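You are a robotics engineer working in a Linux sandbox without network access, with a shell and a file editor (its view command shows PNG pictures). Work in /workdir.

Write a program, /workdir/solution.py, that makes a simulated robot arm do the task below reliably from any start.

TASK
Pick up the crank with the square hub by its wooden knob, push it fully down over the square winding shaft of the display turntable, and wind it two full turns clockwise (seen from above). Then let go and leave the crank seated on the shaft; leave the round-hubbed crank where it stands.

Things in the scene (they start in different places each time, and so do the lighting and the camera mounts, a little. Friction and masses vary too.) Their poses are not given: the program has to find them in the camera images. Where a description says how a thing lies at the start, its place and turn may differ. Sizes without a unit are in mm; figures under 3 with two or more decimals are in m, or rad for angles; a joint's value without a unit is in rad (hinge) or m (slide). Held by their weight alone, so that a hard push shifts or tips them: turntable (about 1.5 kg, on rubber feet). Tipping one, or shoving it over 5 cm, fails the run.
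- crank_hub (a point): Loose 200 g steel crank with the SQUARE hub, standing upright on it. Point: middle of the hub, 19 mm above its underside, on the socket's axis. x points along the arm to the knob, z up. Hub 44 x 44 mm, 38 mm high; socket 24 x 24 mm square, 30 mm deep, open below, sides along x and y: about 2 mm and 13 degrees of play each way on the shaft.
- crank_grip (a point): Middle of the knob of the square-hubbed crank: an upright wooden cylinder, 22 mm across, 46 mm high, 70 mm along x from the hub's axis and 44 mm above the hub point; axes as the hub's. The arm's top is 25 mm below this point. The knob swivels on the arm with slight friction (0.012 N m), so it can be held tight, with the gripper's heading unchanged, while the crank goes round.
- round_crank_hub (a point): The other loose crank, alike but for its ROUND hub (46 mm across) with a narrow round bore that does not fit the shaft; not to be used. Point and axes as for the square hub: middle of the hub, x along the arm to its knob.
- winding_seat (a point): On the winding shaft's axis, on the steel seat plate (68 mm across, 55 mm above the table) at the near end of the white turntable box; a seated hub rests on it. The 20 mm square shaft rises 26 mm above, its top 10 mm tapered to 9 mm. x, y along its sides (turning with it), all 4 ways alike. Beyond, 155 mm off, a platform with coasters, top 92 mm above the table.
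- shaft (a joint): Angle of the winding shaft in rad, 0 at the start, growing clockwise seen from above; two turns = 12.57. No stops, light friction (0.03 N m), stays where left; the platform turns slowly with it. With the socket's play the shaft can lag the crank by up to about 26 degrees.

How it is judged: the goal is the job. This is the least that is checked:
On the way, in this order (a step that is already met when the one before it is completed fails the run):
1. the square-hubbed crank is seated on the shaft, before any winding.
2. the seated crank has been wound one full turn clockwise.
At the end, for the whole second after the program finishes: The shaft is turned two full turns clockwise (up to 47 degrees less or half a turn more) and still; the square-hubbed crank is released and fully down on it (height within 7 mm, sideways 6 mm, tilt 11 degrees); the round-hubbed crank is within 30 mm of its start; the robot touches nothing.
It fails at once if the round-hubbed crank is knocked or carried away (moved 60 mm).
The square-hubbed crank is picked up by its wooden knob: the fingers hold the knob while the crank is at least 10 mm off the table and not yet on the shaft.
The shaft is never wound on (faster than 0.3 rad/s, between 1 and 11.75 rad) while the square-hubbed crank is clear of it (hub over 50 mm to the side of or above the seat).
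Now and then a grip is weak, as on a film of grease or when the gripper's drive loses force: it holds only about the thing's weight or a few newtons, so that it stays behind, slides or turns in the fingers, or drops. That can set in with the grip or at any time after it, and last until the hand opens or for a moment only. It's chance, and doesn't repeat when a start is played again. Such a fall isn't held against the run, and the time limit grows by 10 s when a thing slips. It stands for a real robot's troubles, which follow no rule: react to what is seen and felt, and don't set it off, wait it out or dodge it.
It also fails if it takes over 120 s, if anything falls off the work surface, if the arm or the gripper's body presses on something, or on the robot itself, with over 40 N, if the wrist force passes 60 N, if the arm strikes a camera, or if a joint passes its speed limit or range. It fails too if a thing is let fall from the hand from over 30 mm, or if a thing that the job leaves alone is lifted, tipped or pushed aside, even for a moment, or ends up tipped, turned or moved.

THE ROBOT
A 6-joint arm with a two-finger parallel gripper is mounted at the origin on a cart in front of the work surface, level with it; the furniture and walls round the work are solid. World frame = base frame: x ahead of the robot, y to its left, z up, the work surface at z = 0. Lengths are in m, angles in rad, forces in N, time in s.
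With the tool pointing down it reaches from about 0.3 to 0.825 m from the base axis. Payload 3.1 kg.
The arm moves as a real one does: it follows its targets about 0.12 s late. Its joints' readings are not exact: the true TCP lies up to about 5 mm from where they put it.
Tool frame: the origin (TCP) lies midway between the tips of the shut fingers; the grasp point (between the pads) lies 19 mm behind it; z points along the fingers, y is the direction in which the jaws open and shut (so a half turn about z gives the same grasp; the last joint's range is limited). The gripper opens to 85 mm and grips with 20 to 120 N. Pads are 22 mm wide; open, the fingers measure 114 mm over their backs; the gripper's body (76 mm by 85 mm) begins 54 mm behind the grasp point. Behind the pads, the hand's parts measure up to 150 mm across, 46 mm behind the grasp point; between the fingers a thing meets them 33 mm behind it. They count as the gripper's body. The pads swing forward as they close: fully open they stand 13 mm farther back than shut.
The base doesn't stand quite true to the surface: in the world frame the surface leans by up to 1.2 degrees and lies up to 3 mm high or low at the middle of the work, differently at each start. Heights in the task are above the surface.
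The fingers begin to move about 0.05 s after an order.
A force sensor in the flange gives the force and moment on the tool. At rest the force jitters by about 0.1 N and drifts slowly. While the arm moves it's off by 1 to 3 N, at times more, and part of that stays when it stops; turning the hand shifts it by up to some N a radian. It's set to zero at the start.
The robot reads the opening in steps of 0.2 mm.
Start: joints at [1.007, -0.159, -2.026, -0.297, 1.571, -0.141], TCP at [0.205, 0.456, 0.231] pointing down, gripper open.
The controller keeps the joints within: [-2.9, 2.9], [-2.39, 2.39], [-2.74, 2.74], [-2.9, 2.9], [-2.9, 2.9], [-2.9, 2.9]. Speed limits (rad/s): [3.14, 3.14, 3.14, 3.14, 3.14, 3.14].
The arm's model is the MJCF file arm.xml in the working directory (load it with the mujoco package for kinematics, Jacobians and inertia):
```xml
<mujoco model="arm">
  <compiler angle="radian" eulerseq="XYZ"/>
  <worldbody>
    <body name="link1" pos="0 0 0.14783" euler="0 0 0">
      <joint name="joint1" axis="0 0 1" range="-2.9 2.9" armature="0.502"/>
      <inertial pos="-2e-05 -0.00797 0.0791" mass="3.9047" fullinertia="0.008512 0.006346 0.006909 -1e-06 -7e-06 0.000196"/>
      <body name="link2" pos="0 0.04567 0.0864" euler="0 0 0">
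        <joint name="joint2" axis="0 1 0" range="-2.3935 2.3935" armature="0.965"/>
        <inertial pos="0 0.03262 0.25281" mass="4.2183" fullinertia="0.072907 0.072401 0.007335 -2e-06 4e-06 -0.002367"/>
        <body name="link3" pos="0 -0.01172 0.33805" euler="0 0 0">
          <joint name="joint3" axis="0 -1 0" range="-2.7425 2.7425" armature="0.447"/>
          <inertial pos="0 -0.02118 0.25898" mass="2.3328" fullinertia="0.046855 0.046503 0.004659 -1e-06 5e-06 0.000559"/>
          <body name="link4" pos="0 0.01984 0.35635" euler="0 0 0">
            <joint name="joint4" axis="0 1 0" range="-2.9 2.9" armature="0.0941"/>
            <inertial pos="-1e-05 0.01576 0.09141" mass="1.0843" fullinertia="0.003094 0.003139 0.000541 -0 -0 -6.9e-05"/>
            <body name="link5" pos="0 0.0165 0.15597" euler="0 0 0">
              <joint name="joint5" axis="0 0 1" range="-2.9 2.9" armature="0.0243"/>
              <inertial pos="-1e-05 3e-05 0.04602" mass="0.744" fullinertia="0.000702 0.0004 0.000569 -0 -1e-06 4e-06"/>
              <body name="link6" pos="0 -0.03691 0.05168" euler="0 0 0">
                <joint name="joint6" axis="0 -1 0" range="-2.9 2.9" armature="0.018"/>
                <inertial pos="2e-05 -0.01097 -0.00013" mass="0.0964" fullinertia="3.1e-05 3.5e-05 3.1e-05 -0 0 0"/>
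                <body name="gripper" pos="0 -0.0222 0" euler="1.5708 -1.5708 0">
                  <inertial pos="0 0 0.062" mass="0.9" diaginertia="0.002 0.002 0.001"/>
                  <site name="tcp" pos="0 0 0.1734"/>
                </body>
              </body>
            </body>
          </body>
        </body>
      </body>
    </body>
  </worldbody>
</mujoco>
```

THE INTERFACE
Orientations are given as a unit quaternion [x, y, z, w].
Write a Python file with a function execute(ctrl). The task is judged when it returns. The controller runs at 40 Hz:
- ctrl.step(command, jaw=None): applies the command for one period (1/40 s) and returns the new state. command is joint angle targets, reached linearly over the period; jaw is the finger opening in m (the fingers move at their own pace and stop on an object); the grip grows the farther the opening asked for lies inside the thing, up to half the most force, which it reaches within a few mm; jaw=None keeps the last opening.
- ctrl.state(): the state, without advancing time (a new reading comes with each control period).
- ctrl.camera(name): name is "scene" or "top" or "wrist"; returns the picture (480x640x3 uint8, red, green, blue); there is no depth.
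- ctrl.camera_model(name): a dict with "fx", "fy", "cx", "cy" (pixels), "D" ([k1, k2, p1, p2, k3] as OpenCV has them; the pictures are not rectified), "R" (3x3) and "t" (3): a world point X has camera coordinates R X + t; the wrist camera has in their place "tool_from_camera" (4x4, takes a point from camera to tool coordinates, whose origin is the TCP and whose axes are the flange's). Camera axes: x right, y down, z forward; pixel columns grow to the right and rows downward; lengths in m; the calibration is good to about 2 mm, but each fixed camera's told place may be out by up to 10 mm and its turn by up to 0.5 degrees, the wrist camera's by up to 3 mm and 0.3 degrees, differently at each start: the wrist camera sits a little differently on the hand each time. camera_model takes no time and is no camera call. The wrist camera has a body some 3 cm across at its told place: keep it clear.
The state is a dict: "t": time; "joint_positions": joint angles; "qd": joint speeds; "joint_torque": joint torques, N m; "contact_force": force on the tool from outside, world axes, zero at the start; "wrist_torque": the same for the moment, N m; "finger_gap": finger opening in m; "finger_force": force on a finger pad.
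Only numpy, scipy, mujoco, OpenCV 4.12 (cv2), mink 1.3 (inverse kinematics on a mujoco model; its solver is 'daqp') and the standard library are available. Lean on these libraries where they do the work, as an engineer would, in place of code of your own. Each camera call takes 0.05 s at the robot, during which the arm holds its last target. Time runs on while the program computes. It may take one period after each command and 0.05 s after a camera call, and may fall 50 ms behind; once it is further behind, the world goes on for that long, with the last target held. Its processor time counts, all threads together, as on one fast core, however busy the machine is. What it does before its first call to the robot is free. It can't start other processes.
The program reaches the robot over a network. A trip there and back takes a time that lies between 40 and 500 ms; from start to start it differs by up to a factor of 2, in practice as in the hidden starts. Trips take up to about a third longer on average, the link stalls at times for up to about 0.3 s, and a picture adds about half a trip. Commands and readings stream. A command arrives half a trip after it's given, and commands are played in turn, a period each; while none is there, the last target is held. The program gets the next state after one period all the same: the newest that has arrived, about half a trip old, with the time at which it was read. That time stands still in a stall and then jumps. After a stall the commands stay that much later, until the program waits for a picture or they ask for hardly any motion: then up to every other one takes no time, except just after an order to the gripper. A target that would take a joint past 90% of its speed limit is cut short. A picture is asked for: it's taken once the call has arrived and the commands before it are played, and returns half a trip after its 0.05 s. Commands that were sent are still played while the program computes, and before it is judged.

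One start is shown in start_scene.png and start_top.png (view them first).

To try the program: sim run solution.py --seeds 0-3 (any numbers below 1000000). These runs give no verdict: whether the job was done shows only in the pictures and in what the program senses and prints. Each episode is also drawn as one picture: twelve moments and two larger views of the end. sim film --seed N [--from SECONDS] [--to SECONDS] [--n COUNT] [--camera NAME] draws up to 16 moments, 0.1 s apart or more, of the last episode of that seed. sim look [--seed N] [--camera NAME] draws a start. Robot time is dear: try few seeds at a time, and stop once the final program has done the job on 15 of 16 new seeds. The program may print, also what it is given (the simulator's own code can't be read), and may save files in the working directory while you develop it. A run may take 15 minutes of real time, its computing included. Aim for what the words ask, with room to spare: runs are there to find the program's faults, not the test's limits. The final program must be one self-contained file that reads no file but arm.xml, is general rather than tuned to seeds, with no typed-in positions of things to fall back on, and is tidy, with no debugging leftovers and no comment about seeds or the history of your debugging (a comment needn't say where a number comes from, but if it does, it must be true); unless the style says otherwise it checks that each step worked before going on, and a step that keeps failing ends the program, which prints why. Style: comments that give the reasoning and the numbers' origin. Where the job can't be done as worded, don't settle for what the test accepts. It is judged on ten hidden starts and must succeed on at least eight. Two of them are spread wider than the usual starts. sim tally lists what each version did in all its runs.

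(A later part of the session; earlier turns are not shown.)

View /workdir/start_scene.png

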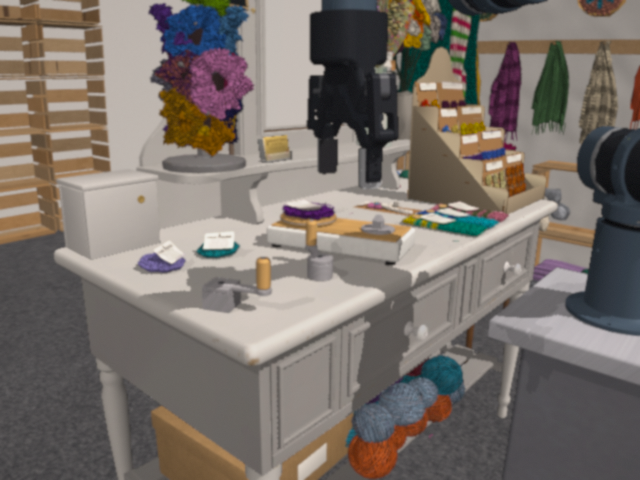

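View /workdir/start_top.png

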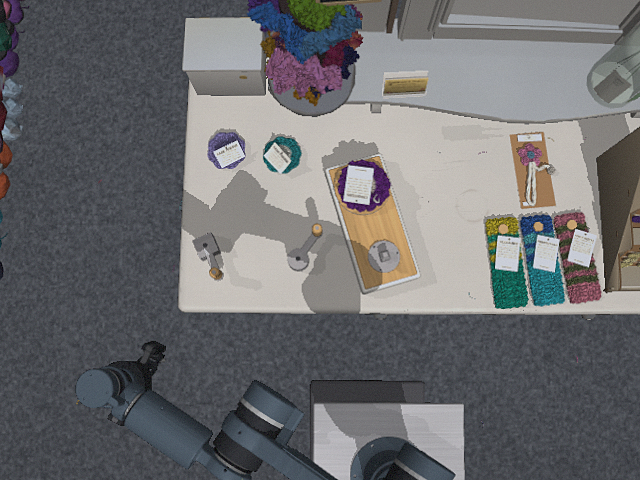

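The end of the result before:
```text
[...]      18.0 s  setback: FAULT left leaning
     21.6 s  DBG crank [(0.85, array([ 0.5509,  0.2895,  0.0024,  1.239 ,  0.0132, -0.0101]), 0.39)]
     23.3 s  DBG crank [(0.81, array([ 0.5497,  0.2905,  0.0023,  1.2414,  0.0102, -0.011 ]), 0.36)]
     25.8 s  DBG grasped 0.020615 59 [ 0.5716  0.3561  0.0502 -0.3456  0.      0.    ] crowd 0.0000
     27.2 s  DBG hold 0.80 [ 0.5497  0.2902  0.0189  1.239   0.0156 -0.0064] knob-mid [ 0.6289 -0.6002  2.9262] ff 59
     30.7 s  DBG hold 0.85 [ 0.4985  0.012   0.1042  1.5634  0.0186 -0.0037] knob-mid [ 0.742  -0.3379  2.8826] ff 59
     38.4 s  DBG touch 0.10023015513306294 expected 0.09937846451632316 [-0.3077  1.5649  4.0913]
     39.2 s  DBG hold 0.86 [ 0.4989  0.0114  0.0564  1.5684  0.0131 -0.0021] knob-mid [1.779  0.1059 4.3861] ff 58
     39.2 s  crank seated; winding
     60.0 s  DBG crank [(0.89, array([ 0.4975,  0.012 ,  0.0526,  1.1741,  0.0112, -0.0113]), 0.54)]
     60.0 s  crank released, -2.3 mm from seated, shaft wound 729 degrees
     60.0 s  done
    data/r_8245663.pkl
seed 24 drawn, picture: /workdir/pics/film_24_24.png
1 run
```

```bash
cd /workdir; grep -n "DBG\|seed\|pickle" solution.py; md5sum solution.py; sim run solution.py --seeds 100-103; sim run solution.py --seeds 104-107
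```

```text
aabff800cd8dbeca636c5c46b2da4ed8  solution.py
seed 100: ran (53.52 s, 2.91 s of it while the program computed)
  peaks (forces smoothed over 0.04 s; joint_speed as a share of its limit): {'wrist_N': 7.88, 'joint_speed': 0.7}
  printed:
     30.7 s  crank seated; winding
     51.7 s  crank released, -0.4 mm from seated, shaft wound 730 degrees
     51.7 s  done
seed 101: ran (52.59 s, 3.38 s of it while the program computed)
  peaks (forces smoothed over 0.04 s; joint_speed as a share of its limit): {'wrist_N': 11.9, 'joint_speed': 0.7}
  printed:
     28.4 s  crank seated; winding
     51.0 s  crank released, +1.7 mm from seated, shaft wound 730 degrees
     51.0 s  done
seed 102: ran (56.22 s, 3.03 s of it while the program computed)
  peaks (forces smoothed over 0.04 s; joint_speed as a share of its limit): {'wrist_N': 7.06, 'joint_speed': 0.7}
  printed:
     31.2 s  crank seated; winding
     54.5 s  crank released, -0.8 mm from seated, shaft wound 730 degrees
     54.5 s  done
seed 103: ran (53.06 s, 3.32 s of it while the program computed)
  peaks (forces smoothed over 0.04 s; joint_speed as a share of its limit): {'wrist_N': 8.97, 'joint_speed': 0.7}
  printed:
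     28.9 s  crank seated; winding
     51.3 s  crank released, -0.8 mm from seated, shaft wound 731 degrees
     51.3 s  done
seed 100 drawn, picture: /workdir/pics/film_28_100.png
seed 101 drawn, picture: /workdir/pics/film_28_101.png
seed 102 drawn, picture: /workdir/pics/film_28_102.png
seed 103 drawn, picture: /workdir/pics/film_28_103.png
4 run
seed 104: ran (51.15 s, 3.64 s of it while the program computed)
  peaks (forces smoothed over 0.04 s; joint_speed as a share of its limit): {'wrist_N': 8.47, 'joint_speed': 0.69}
  printed:
     28.2 s  crank seated; winding
     49.4 s  crank released, -1.2 mm from seated, shaft wound 730 degrees
     49.4 s  done
seed 105: ran (50.97 s, 3.06 s of it while the program computed)
  peaks (forces smoothed over 0.04 s; joint_speed as a share of its limit): {'wrist_N': 7.71, 'joint_speed': 0.7}
  printed:
     28.2 s  crank seated; winding
     48.9 s  crank released, -0.6 mm from seated, shaft wound 729 degrees
     48.9 s  done
seed 106: ran (54.93 s, 3.54 s of it while the program computed)
  peaks (forces smoothed over 0.04 s; joint_speed as a share of its limit): {'wrist_N': 8.25, 'joint_speed': 0.69}
  printed:
     32.0 s  crank seated; winding
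     53.2 s  crank released, +1.3 mm from seated, shaft wound 730 degrees
     53.2 s  done
seed 107: ran (52.35 s, 2.76 s of it while the program computed)
  peaks (forces smoothed over 0.04 s; joint_speed as a share of its limit): {'wrist_N': 6.87, 'joint_speed': 0.7}
  printed:
     30.0 s  crank seated; winding
     50.7 s  crank released, +1.0 mm from seated, shaft wound 731 degrees
     50.7 s  done
seed 104 drawn, picture: /workdir/pics/film_32_104.png
seed 105 drawn, picture: /workdir/pics/film_32_105.png
seed 106 drawn, picture: /workdir/pics/film_32_106.png
seed 107 drawn, picture: /workdir/pics/film_32_107.png
4 run
```

```bash
cd /workdir; sim run solution.py --seeds 108-111; sim run solution.py --seeds 112-115; python -c "
import cv2,numpy as np,glob
I=[cv2.resize(cv2.imread(sorted(glob.glob(f'pics/film_*_{s}.png'))[-1])[675:],(800,300),interpolation=cv2.INTER_AREA) for s in range(100,116)]
for k in(0,1): cv2.imwrite(f'm{k}.png',np.vstack([np.hstack(I[i:i+2]) for i in range(8*k,8*k+8,2)]))"
```

View /workdir/m0.png

View /workdir/m1.png

```text
seed 108: ran (52.35 s, 3.75 s of it while the program computed)
  peaks (forces smoothed over 0.04 s; joint_speed as a share of its limit): {'wrist_N': 7.52, 'joint_speed': 0.7}
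  printed:
     29.6 s  crank seated; winding
     50.7 s  crank released, -2.6 mm from seated, shaft wound 730 degrees
     50.7 s  done
seed 109: ran (51.8 s, 2.67 s of it while the program computed)
  peaks (forces smoothed over 0.04 s; joint_speed as a share of its limit): {'wrist_N': 7.16, 'joint_speed': 0.7}
  printed:
     30.1 s  crank seated; winding
     50.1 s  crank released, +1.4 mm from seated, shaft wound 731 degrees
     50.1 s  done
seed 110: ran (52.68 s, 2.96 s of it while the program computed)
  peaks (forces smoothed over 0.04 s; joint_speed as a share of its limit): {'wrist_N': 8.09, 'joint_speed': 0.7}
  printed:
     29.9 s  crank seated; winding
     51.0 s  crank released, -2.3 mm from seated, shaft wound 730 degrees
     51.0 s  done
seed 111: ran (53.16 s, 3.23 s of it while the program computed)
  peaks (forces smoothed over 0.04 s; joint_speed as a share of its limit): {'wrist_N': 9.7, 'joint_speed': 0.7}
  printed:
     30.1 s  crank seated; winding
     51.5 s  crank released, +0.6 mm from seated, shaft wound 730 degrees
     51.5 s  done
seed 108 drawn, picture: /workdir/pics/film_36_108.png
seed 109 drawn, picture: /workdir/pics/film_36_109.png
seed 110 drawn, picture: /workdir/pics/film_36_110.png
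seed 111 drawn, picture: /workdir/pics/film_36_111.png
4 run
seed 112: ran (51.21 s, 2.1 s of it while the program computed)
  peaks (forces smoothed over 0.04 s; joint_speed as a share of its limit): {'wrist_N': 17.13, 'joint_speed': 0.69}
  printed:
     27.9 s  crank seated; winding
     49.6 s  crank released, +1.6 mm from seated, shaft wound 729 degrees
     49.6 s  done
seed 113: ran (51.48 s, 2.63 s of it while the program computed)
  peaks (forces smoothed over 0.04 s; joint_speed as a share of its limit): {'wrist_N': 15.4, 'joint_speed': 0.69}
  printed:
     28.1 s  crank seated; winding
     49.8 s  crank released, +0.1 mm from seated, shaft wound 730 degrees
     49.8 s  done
seed 114: ran (53.77 s, 3.1 s of it while the program computed)
  peaks (forces smoothed over 0.04 s; joint_speed as a share of its limit): {'wrist_N': 11.61, 'joint_speed': 0.7}
  printed:
     30.5 s  crank seated; winding
     52.0 s  crank released, -2.6 mm from seated, shaft wound 729 degrees
     52.0 s  done
seed 115: ran (50.91 s, 2.93 s of it while the program computed)
  peaks (forces smoothed over 0.04 s; joint_speed as a share of its limit): {'wrist_N': 7.75, 'joint_speed': 0.7}
  printed:
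     28.6 s  crank seated; winding
     49.2 s  crank released, -0.1 mm from seated, shaft wound 730 degrees
     49.2 s  done
seed 112 drawn, picture: /workdir/pics/film_40_112.png
seed 113 drawn, picture: /workdir/pics/film_40_113.png
seed 114 drawn, picture: /workdir/pics/film_40_114.png
seed 115 drawn, picture: /workdir/pics/film_40_115.png
4 run
```

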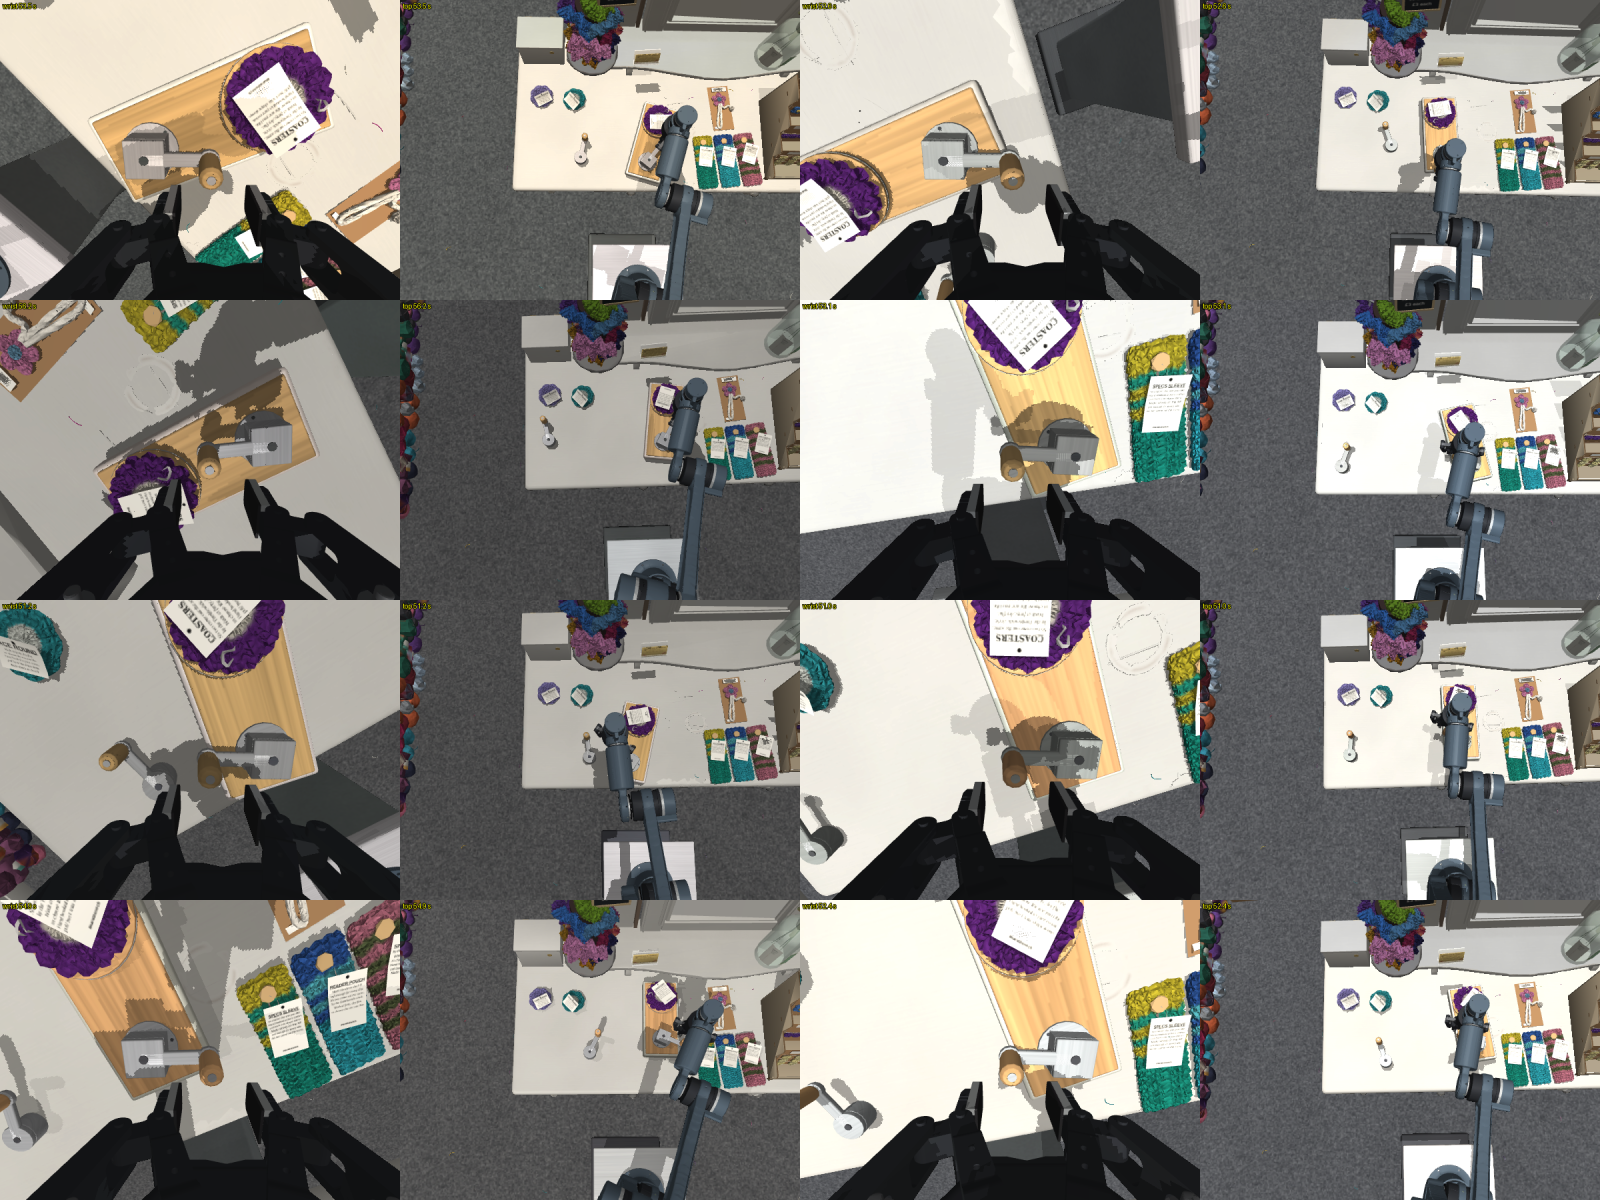

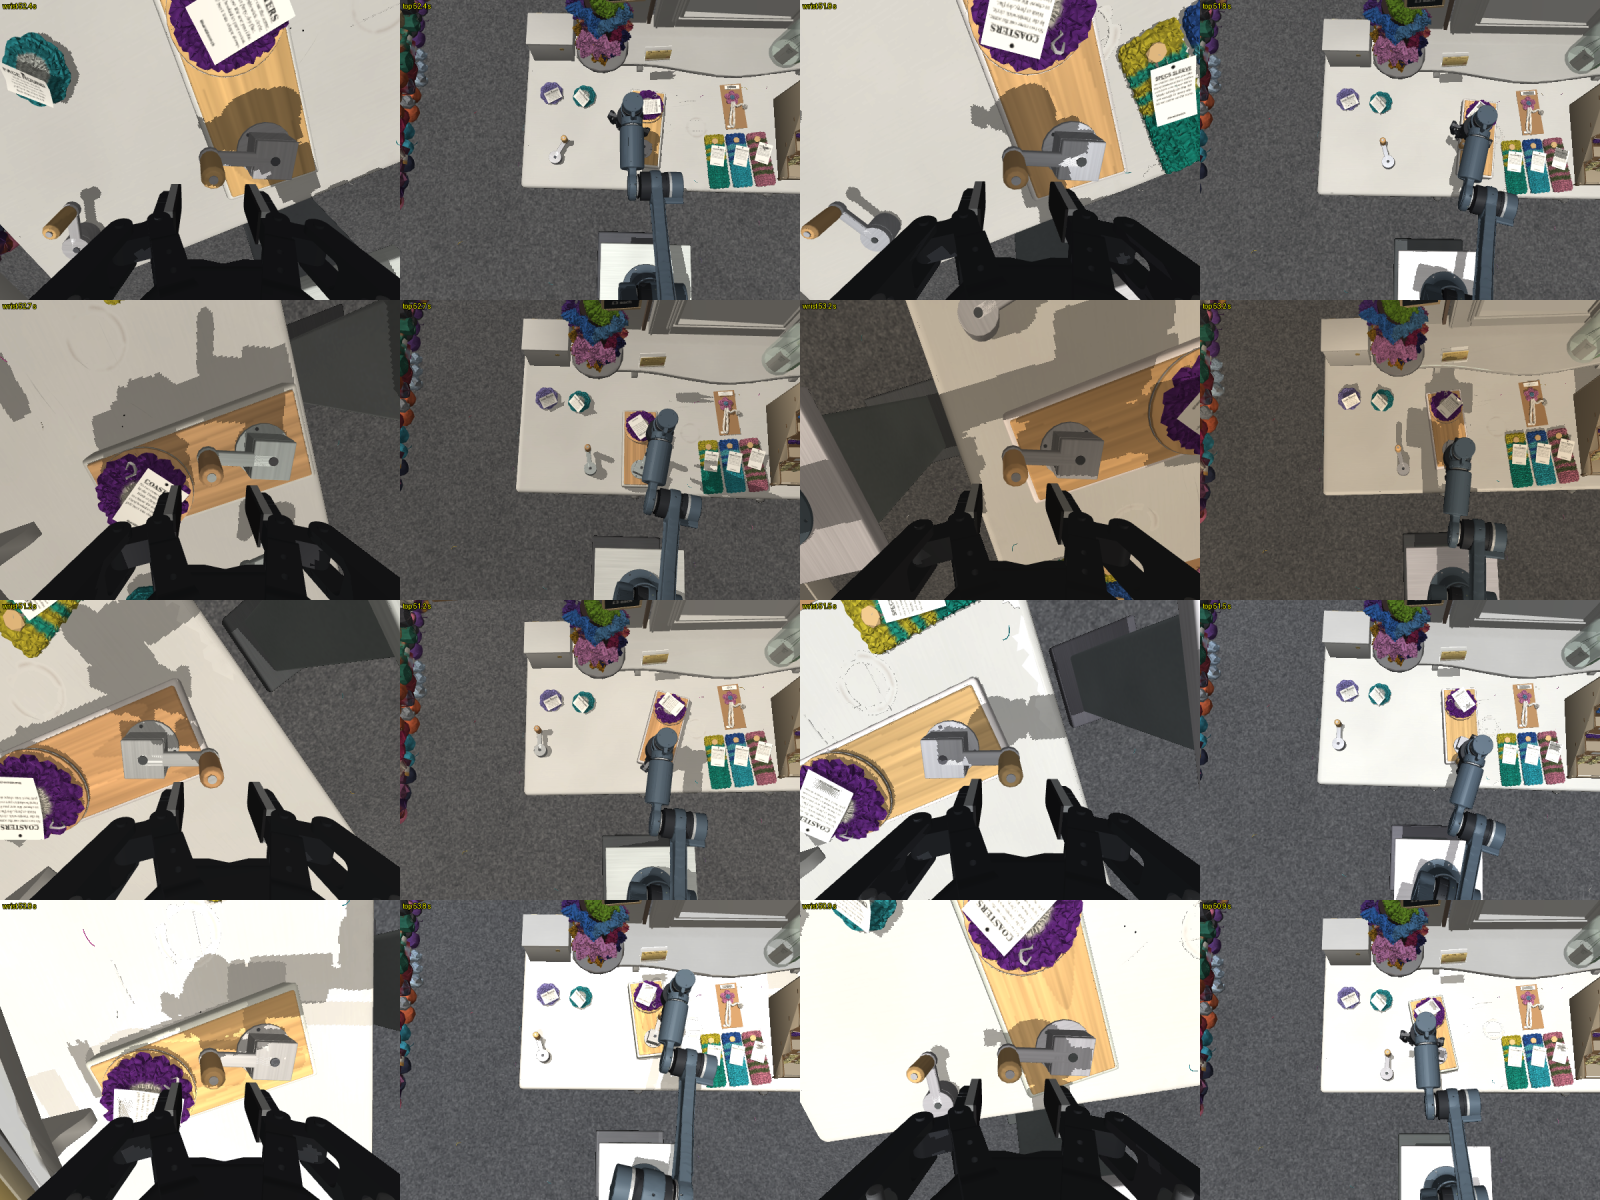

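```bash
cd /workdir; md5sum solution.py; sim tally
```

```text
aabff800cd8dbeca636c5c46b2da4ed8  solution.py
versions 1-7: 10 runs
version 8, dev/f_drop.py: 2 runs, on seeds 14-15; peak wrist force 8 N, highest fall 74 mm, largest shift of a thing to be left alone 7 mm
version 9, dev/f_shaft.py: 1 runs, on seeds 16; peak wrist force 9 N, highest fall 23 mm, largest shift of a thing to be left alone 6 mm
version 10, dev/f_drop.py: 2 runs, on seeds 14,17; peak wrist force 12 N, highest fall 78 mm, largest shift of a thing to be left alone 7 mm
version 11, dev/f_weak.py: 1 runs, on seeds 18; peak wrist force 17 N, highest fall 0 mm, largest shift of a thing to be left alone 7 mm
version 12, dev/f_lift.py: 1 runs, on seeds 19; peak wrist force 8 N, highest fall 0 mm, largest shift of a thing to be left alone 7 mm
version 13, dev/f_wind.py: 1 runs, on seeds 20; peak wrist force 9 N, highest fall 0 mm, largest shift of a thing to be left alone 6 mm
version 14, dev/f_weak.py: 1 runs, on seeds 18; peak wrist force 12 N, highest fall 63 mm, largest shift of a thing to be left alone 7 mm
version 15, dev/f_lift.py: 1 runs, on seeds 21; peak wrist force 11 N, highest fall 0 mm, largest shift of a thing to be left alone 7 mm
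version 16, dev/recorded.py: 2 runs, on seeds 12,18; peak wrist force 15 N, highest fall 0 mm, largest shift of a thing to be left alone 8 mm
version 17, dev/f_back.py: 1 runs, on seeds 22; peak wrist force 8 N, highest fall 0 mm, largest shift of a thing to be left alone 7 mm
version 18, dev/f_lean.py: 1 runs, on seeds 24; peak wrist force 7 N, highest fall 2 mm, largest shift of a thing to be left alone 7 mm
version 19, solution.py as it stands: 16 runs, on seeds 100-115; peak wrist force 17 N, highest fall 0 mm, largest shift of a thing to be left alone 8 mm
```

```bash
cd /workdir; for p in dev/ex1.py dev/ex2.py dev/recorded.py dev/f_drop.py solution.py; do echo "== $p"; sim tally $p; done; sim film --seed 104 --from 0 --to 51.1 --n 2 --camera top;  sim film --seed 104 --from 28 --to 46 --n 12 --camera scene
```

```text
== dev/ex1.py
versions 1-7: 10 runs
version 8, dev/f_drop.py: 2 runs, on seeds 14-15; peak wrist force 8 N, highest fall 74 mm, largest shift of a thing to be left alone 7 mm
version 9, dev/f_shaft.py: 1 runs, on seeds 16; peak wrist force 9 N, highest fall 23 mm, largest shift of a thing to be left alone 6 mm
version 10, dev/f_drop.py: 2 runs, on seeds 14,17; peak wrist force 12 N, highest fall 78 mm, largest shift of a thing to be left alone 7 mm
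version 11, dev/f_weak.py: 1 runs, on seeds 18; peak wrist force 17 N, highest fall 0 mm, largest shift of a thing to be left alone 7 mm
version 12, dev/f_lift.py: 1 runs, on seeds 19; peak wrist force 8 N, highest fall 0 mm, largest shift of a thing to be left alone 7 mm
version 13, dev/f_wind.py: 1 runs, on seeds 20; peak wrist force 9 N, highest fall 0 mm, largest shift of a thing to be left alone 6 mm
version 14, dev/f_weak.py: 1 runs, on seeds 18; peak wrist force 12 N, highest fall 63 mm, largest shift of a thing to be left alone 7 mm
version 15, dev/f_lift.py: 1 runs, on seeds 21; peak wrist force 11 N, highest fall 0 mm, largest shift of a thing to be left alone 7 mm
version 16, dev/recorded.py: 2 runs, on seeds 12,18; peak wrist force 15 N, highest fall 0 mm, largest shift of a thing to be left alone 8 mm
version 17, dev/f_back.py: 1 runs, on seeds 22; peak wrist force 8 N, highest fall 0 mm, largest shift of a thing to be left alone 7 mm
version 18, dev/f_lean.py: 1 runs, on seeds 24; peak wrist force 7 N, highest fall 2 mm, largest shift of a thing to be left alone 7 mm
version 19, solution.py: 16 runs, on seeds 100-115; peak wrist force 17 N, highest fall 0 mm, largest shift of a thing to be left alone 8 mm
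== dev/ex2.py
versions 1-7: 10 runs
version 8, dev/f_drop.py: 2 runs, on seeds 14-15; peak wrist force 8 N, highest fall 74 mm, largest shift of a thing to be left alone 7 mm
version 9, dev/f_shaft.py: 1 runs, on seeds 16; peak wrist force 9 N, highest fall 23 mm, largest shift of a thing to be left alone 6 mm
version 10, dev/f_drop.py: 2 runs, on seeds 14,17; peak wrist force 12 N, highest fall 78 mm, largest shift of a thing to be left alone 7 mm
version 11, dev/f_weak.py: 1 runs, on seeds 18; peak wrist force 17 N, highest fall 0 mm, largest shift of a thing to be left alone 7 mm
version 12, dev/f_lift.py: 1 runs, on seeds 19; peak wrist force 8 N, highest fall 0 mm, largest shift of a thing to be left alone 7 mm
version 13, dev/f_wind.py: 1 runs, on seeds 20; peak wrist force 9 N, highest fall 0 mm, largest shift of a thing to be left alone 6 mm
version 14, dev/f_weak.py: 1 runs, on seeds 18; peak wrist force 12 N, highest fall 63 mm, largest shift of a thing to be left alone 7 mm
version 15, dev/f_lift.py: 1 runs, on seeds 21; peak wrist force 11 N, highest fall 0 mm, largest shift of a thing to be left alone 7 mm
version 16, dev/recorded.py: 2 runs, on seeds 12,18; peak wrist force 15 N, highest fall 0 mm, largest shift of a thing to be left alone 8 mm
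version 17, dev/f_back.py: 1 runs, on seeds 22; peak wrist force 8 N, highest fall 0 mm, largest shift of a thing to be left alone 7 mm
version 18, dev/f_lean.py: 1 runs, on seeds 24; peak wrist force 7 N, highest fall 2 mm, largest shift of a thing to be left alone 7 mm
version 19, solution.py: 16 runs, on seeds 100-115; peak wrist force 17 N, highest fall 0 mm, largest shift of a thing to be left alone 8 mm
== dev/recorded.py
versions 1-7: 10 runs
version 8, dev/f_drop.py: 2 runs, on seeds 14-15; peak wrist force 8 N, highest fall 74 mm, largest shift of a thing to be left alone 7 mm
version 9, dev/f_shaft.py: 1 runs, on seeds 16; peak wrist force 9 N, highest fall 23 mm, largest shift of a thing to be left alone 6 mm
version 10, dev/f_drop.py: 2 runs, on seeds 14,17; peak wrist force 12 N, highest fall 78 mm, largest shift of a thing to be left alone 7 mm
version 11, dev/f_weak.py: 1 runs, on seeds 18; peak wrist force 17 N, highest fall 0 mm, largest shift of a thing to be left alone 7 mm
version 12, dev/f_lift.py: 1 runs, on seeds 19; peak wrist force 8 N, highest fall 0 mm, largest shift of a thing to be left alone 7 mm
version 13, dev/f_wind.py: 1 runs, on seeds 20; peak wrist force 9 N, highest fall 0 mm, largest shift of a thing to be left alone 6 mm
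version 14, dev/f_weak.py: 1 runs, on seeds 18; peak wrist force 12 N, highest fall 63 mm, largest shift of a thing to be left alone 7 mm
version 15, dev/f_lift.py: 1 runs, on seeds 21; peak wrist force 11 N, highest fall 0 mm, largest shift of a thing to be left alone 7 mm
version 16, dev/recorded.py: 2 runs, on seeds 12,18; peak wrist force 15 N, highest fall 0 mm, largest shift of a thing to be left alone 8 mm
version 17, dev/f_back.py: 1 runs, on seeds 22; peak wrist force 8 N, highest fall 0 mm, largest shift of a thing to be left alone 7 mm
version 18, dev/f_lean.py: 1 runs, on seeds 24; peak wrist force 7 N, highest fall 2 mm, largest shift of a thing to be left alone 7 mm
version 19, solution.py: 16 runs, on seeds 100-115; peak wrist force 17 N, highest fall 0 mm, largest shift of a thing to be left alone 8 mm
The program as it stands hasn't run.
== dev/f_drop.py
versions 1-7: 10 runs
version 8, dev/f_drop.py: 2 runs, on seeds 14-15; peak wrist force 8 N, highest fall 74 mm, largest shift of a thing to be left alone 7 mm
version 9, dev/f_shaft.py: 1 runs, on seeds 16; peak wrist force 9 N, highest fall 23 mm, largest shift of a thing to be left alone 6 mm
version 10, dev/f_drop.py: 2 runs, on seeds 14,17; peak wrist force 12 N, highest fall 78 mm, largest shift of a thing to be left alone 7 mm
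version 11, dev/f_weak.py: 1 runs, on seeds 18; peak wrist force 17 N, highest fall 0 mm, largest shift of a thing to be left alone 7 mm
version 12, dev/f_lift.py: 1 runs, on seeds 19; peak wrist force 8 N, highest fall 0 mm, largest shift of a thing to be left alone 7 mm
version 13, dev/f_wind.py: 1 runs, on seeds 20; peak wrist force 9 N, highest fall 0 mm, largest shift of a thing to be left alone 6 mm
version 14, dev/f_weak.py: 1 runs, on seeds 18; peak wrist force 12 N, highest fall 63 mm, largest shift of a thing to be left alone 7 mm
version 15, dev/f_lift.py: 1 runs, on seeds 21; peak wrist force 11 N, highest fall 0 mm, largest shift of a thing to be left alone 7 mm
version 16, dev/recorded.py: 2 runs, on seeds 12,18; peak wrist force 15 N, highest fall 0 mm, largest shift of a thing to be left alone 8 mm
version 17, dev/f_back.py: 1 runs, on seeds 22; peak wrist force 8 N, highest fall 0 mm, largest shift of a thing to be left alone 7 mm
version 18, dev/f_lean.py: 1 runs, on seeds 24; peak wrist force 7 N, highest fall 2 mm, largest shift of a thing to be left alone 7 mm
version 19, solution.py: 16 runs, on seeds 100-115; peak wrist force 17 N, highest fall 0 mm, largest shift of a thing to be left alone 8 mm
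The program as it stands hasn't run.
== solution.py
versions 1-7: 10 runs
version 8, dev/f_drop.py: 2 runs, on seeds 14-15; peak wrist force 8 N, highest fall 74 mm, largest shift of a thing to be left alone 7 mm
version 9, dev/f_shaft.py: 1 runs, on seeds 16; peak wrist force 9 N, highest fall 23 mm, largest shift of a thing to be left alone 6 mm
version 10, dev/f_drop.py: 2 runs, on seeds 14,17; peak wrist force 12 N, highest fall 78 mm, largest shift of a thing to be left alone 7 mm
version 11, dev/f_weak.py: 1 runs, on seeds 18; peak wrist force 17 N, highest fall 0 mm, largest shift of a thing to be left alone 7 mm
version 12, dev/f_lift.py: 1 runs, on seeds 19; peak wrist force 8 N, highest fall 0 mm, largest shift of a thing to be left alone 7 mm
version 13, dev/f_wind.py: 1 runs, on seeds 20; peak wrist force 9 N, highest fall 0 mm, largest shift of a thing to be left alone 6 mm
version 14, dev/f_weak.py: 1 runs, on seeds 18; peak wrist force 12 N, highest fall 63 mm, largest shift of a thing to be left alone 7 mm
version 15, dev/f_lift.py: 1 runs, on seeds 21; peak wrist force 11 N, highest fall 0 mm, largest shift of a thing to be left alone 7 mm
version 16, dev/recorded.py: 2 runs, on seeds 12,18; peak wrist force 15 N, highest fall 0 mm, largest shift of a thing to be left alone 8 mm
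version 17, dev/f_back.py: 1 runs, on seeds 22; peak wrist force 8 N, highest fall 0 mm, largest shift of a thing to be left alone 7 mm
version 18, dev/f_lean.py: 1 runs, on seeds 24; peak wrist force 7 N, highest fall 2 mm, largest shift of a thing to be left alone 7 mm
version 19, solution.py as it stands: 16 runs, on seeds 100-115; peak wrist force 17 N, highest fall 0 mm, largest shift of a thing to be left alone 8 mm
picture: /workdir/pics/part_3_104.png
picture: /workdir/pics/part_4_104.png
```

```bash
cd /workdir; cat > dev/t12.py <<'E'
import cv2,numpy as np
im=cv2.imread('pics/part_3_104.png');print(im.shape);h,w=im.shape[:2]
cv2.imwrite('m.png',im)
E
python dev/t12.py
```

View /workdir/pics/part_3_104.png

View /workdir/pics/part_4_104.png

```text
(450, 1200, 3)
```

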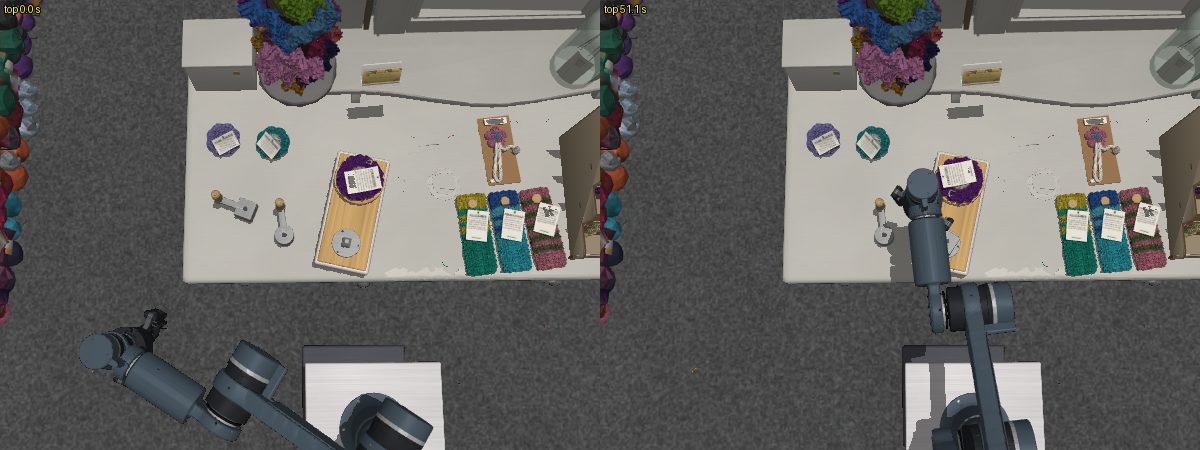

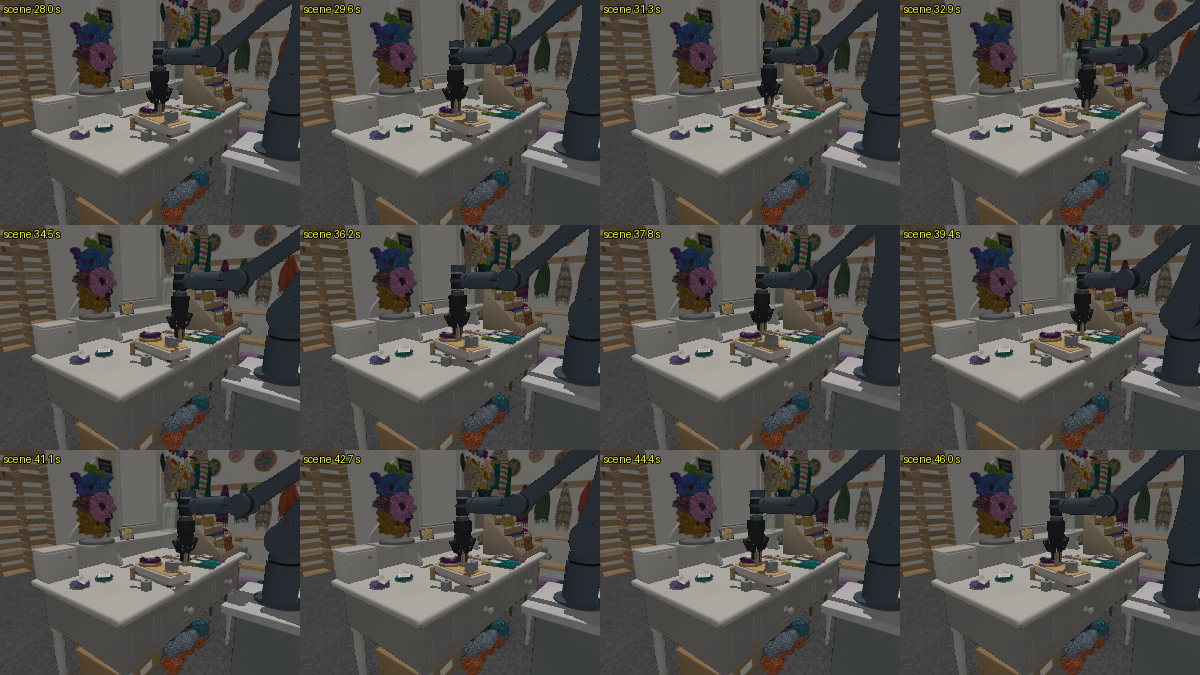

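```bash
cd /workdir; for s in 100 106 110; do sim film --seed $s --from 0 --to 52.5 --n 2 --camera top; done; cat > dev/t12.py <<'E'
import cv2,numpy as np,glob
O=[]
for s in(104,100,106,110):
    im=cv2.imread(sorted(glob.glob(f'pics/part_*_{s}.png'))[-1]);a,b=im[90:290,180:600],im[90:290,780:1200]
    O.append(cv2.resize(np.hstack([a,b,np.clip(cv2.absdiff(a,b)*4.,0,255).astype(np.uint8)]),None,fx=1.5,fy=1.5))
    if s==104:
        c=[]
        for x in(a,b):
            x=x[50:120,150:215].astype(int);m=np.uint8((x[...,0]>x[...,1]*1.6+8)&(x[...,2]>x[...,1]*1.4+5))
            c.append(cv2.minEnclosingCircle(cv2.findNonZero(m)))
        print(c,np.hypot(*np.subtract(c[0][0],c[1][0]))*1270/605,'mm')
cv2.imwrite('m.png',np.vstack(O))
E
python dev/t12.py
```

View /workdir/m.png

```text
picture: /workdir/pics/part_5_100.png
picture: /workdir/pics/part_6_106.png
picture: /workdir/pics/part_7_110.png
Traceback (most recent call last):
  File "/workdir/dev/t12.py", line 10, in <module>
    c.append(cv2.minEnclosingCircle(cv2.findNonZero(m)))
             ~~~~~~~~~~~~~~~~~~~~~~^^^^^^^^^^^^^^^^^^^^
cv2.error: OpenCV(4.12.0) /io/opencv/modules/imgproc/src/shapedescr.cpp:201: error: (-215:Assertion failed) count >= 0 && (depth == CV_32F || depth == CV_32S) in function 'minEnclosingCircle'
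```

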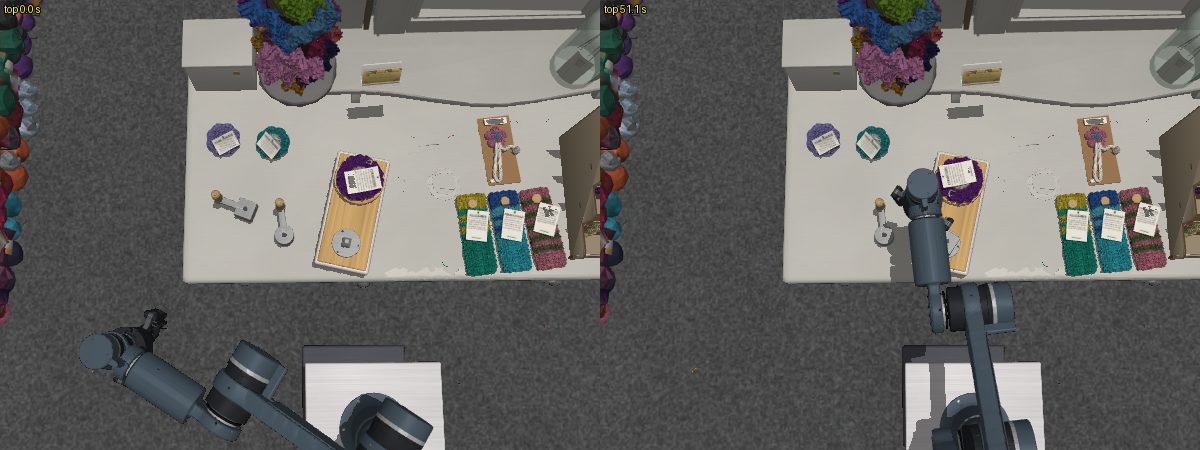

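```bash
cd /workdir; cat > dev/t12.py <<'E'
import cv2,numpy as np,glob
O=[]
for f in('part_3_104','part_5_100','part_6_106','part_7_110'):
    im=cv2.imread(f'pics/{f}.png');a,b=im[90:290,180:600],im[90:290,780:1200]
    O.append(cv2.resize(np.hstack([a,b,np.clip(cv2.absdiff(a,b)*4.,0,255).astype(np.uint8)]),None,fx=1.5,fy=1.5))
cv2.imwrite('m.png',np.vstack(O))
E
python dev/t12.py
```

View /workdir/m.png

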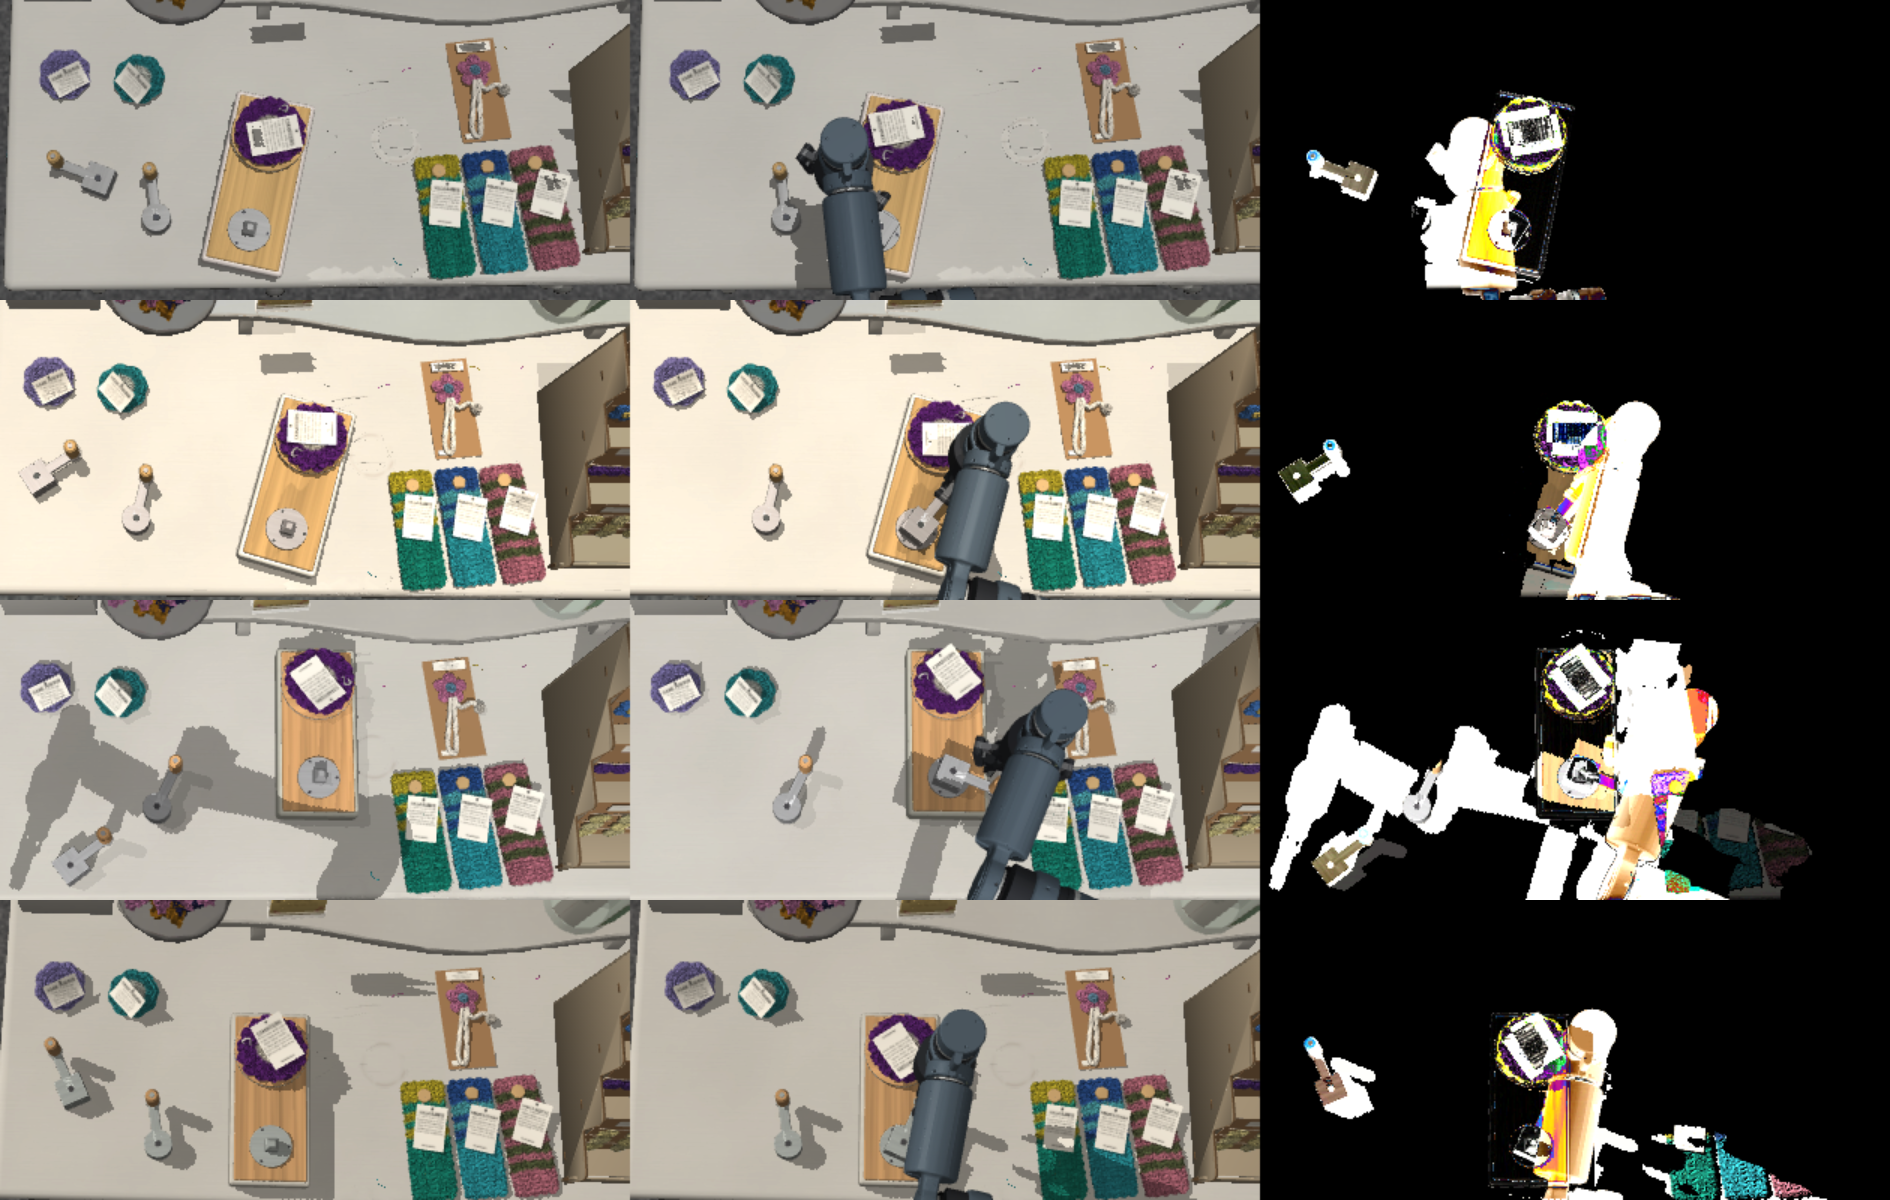

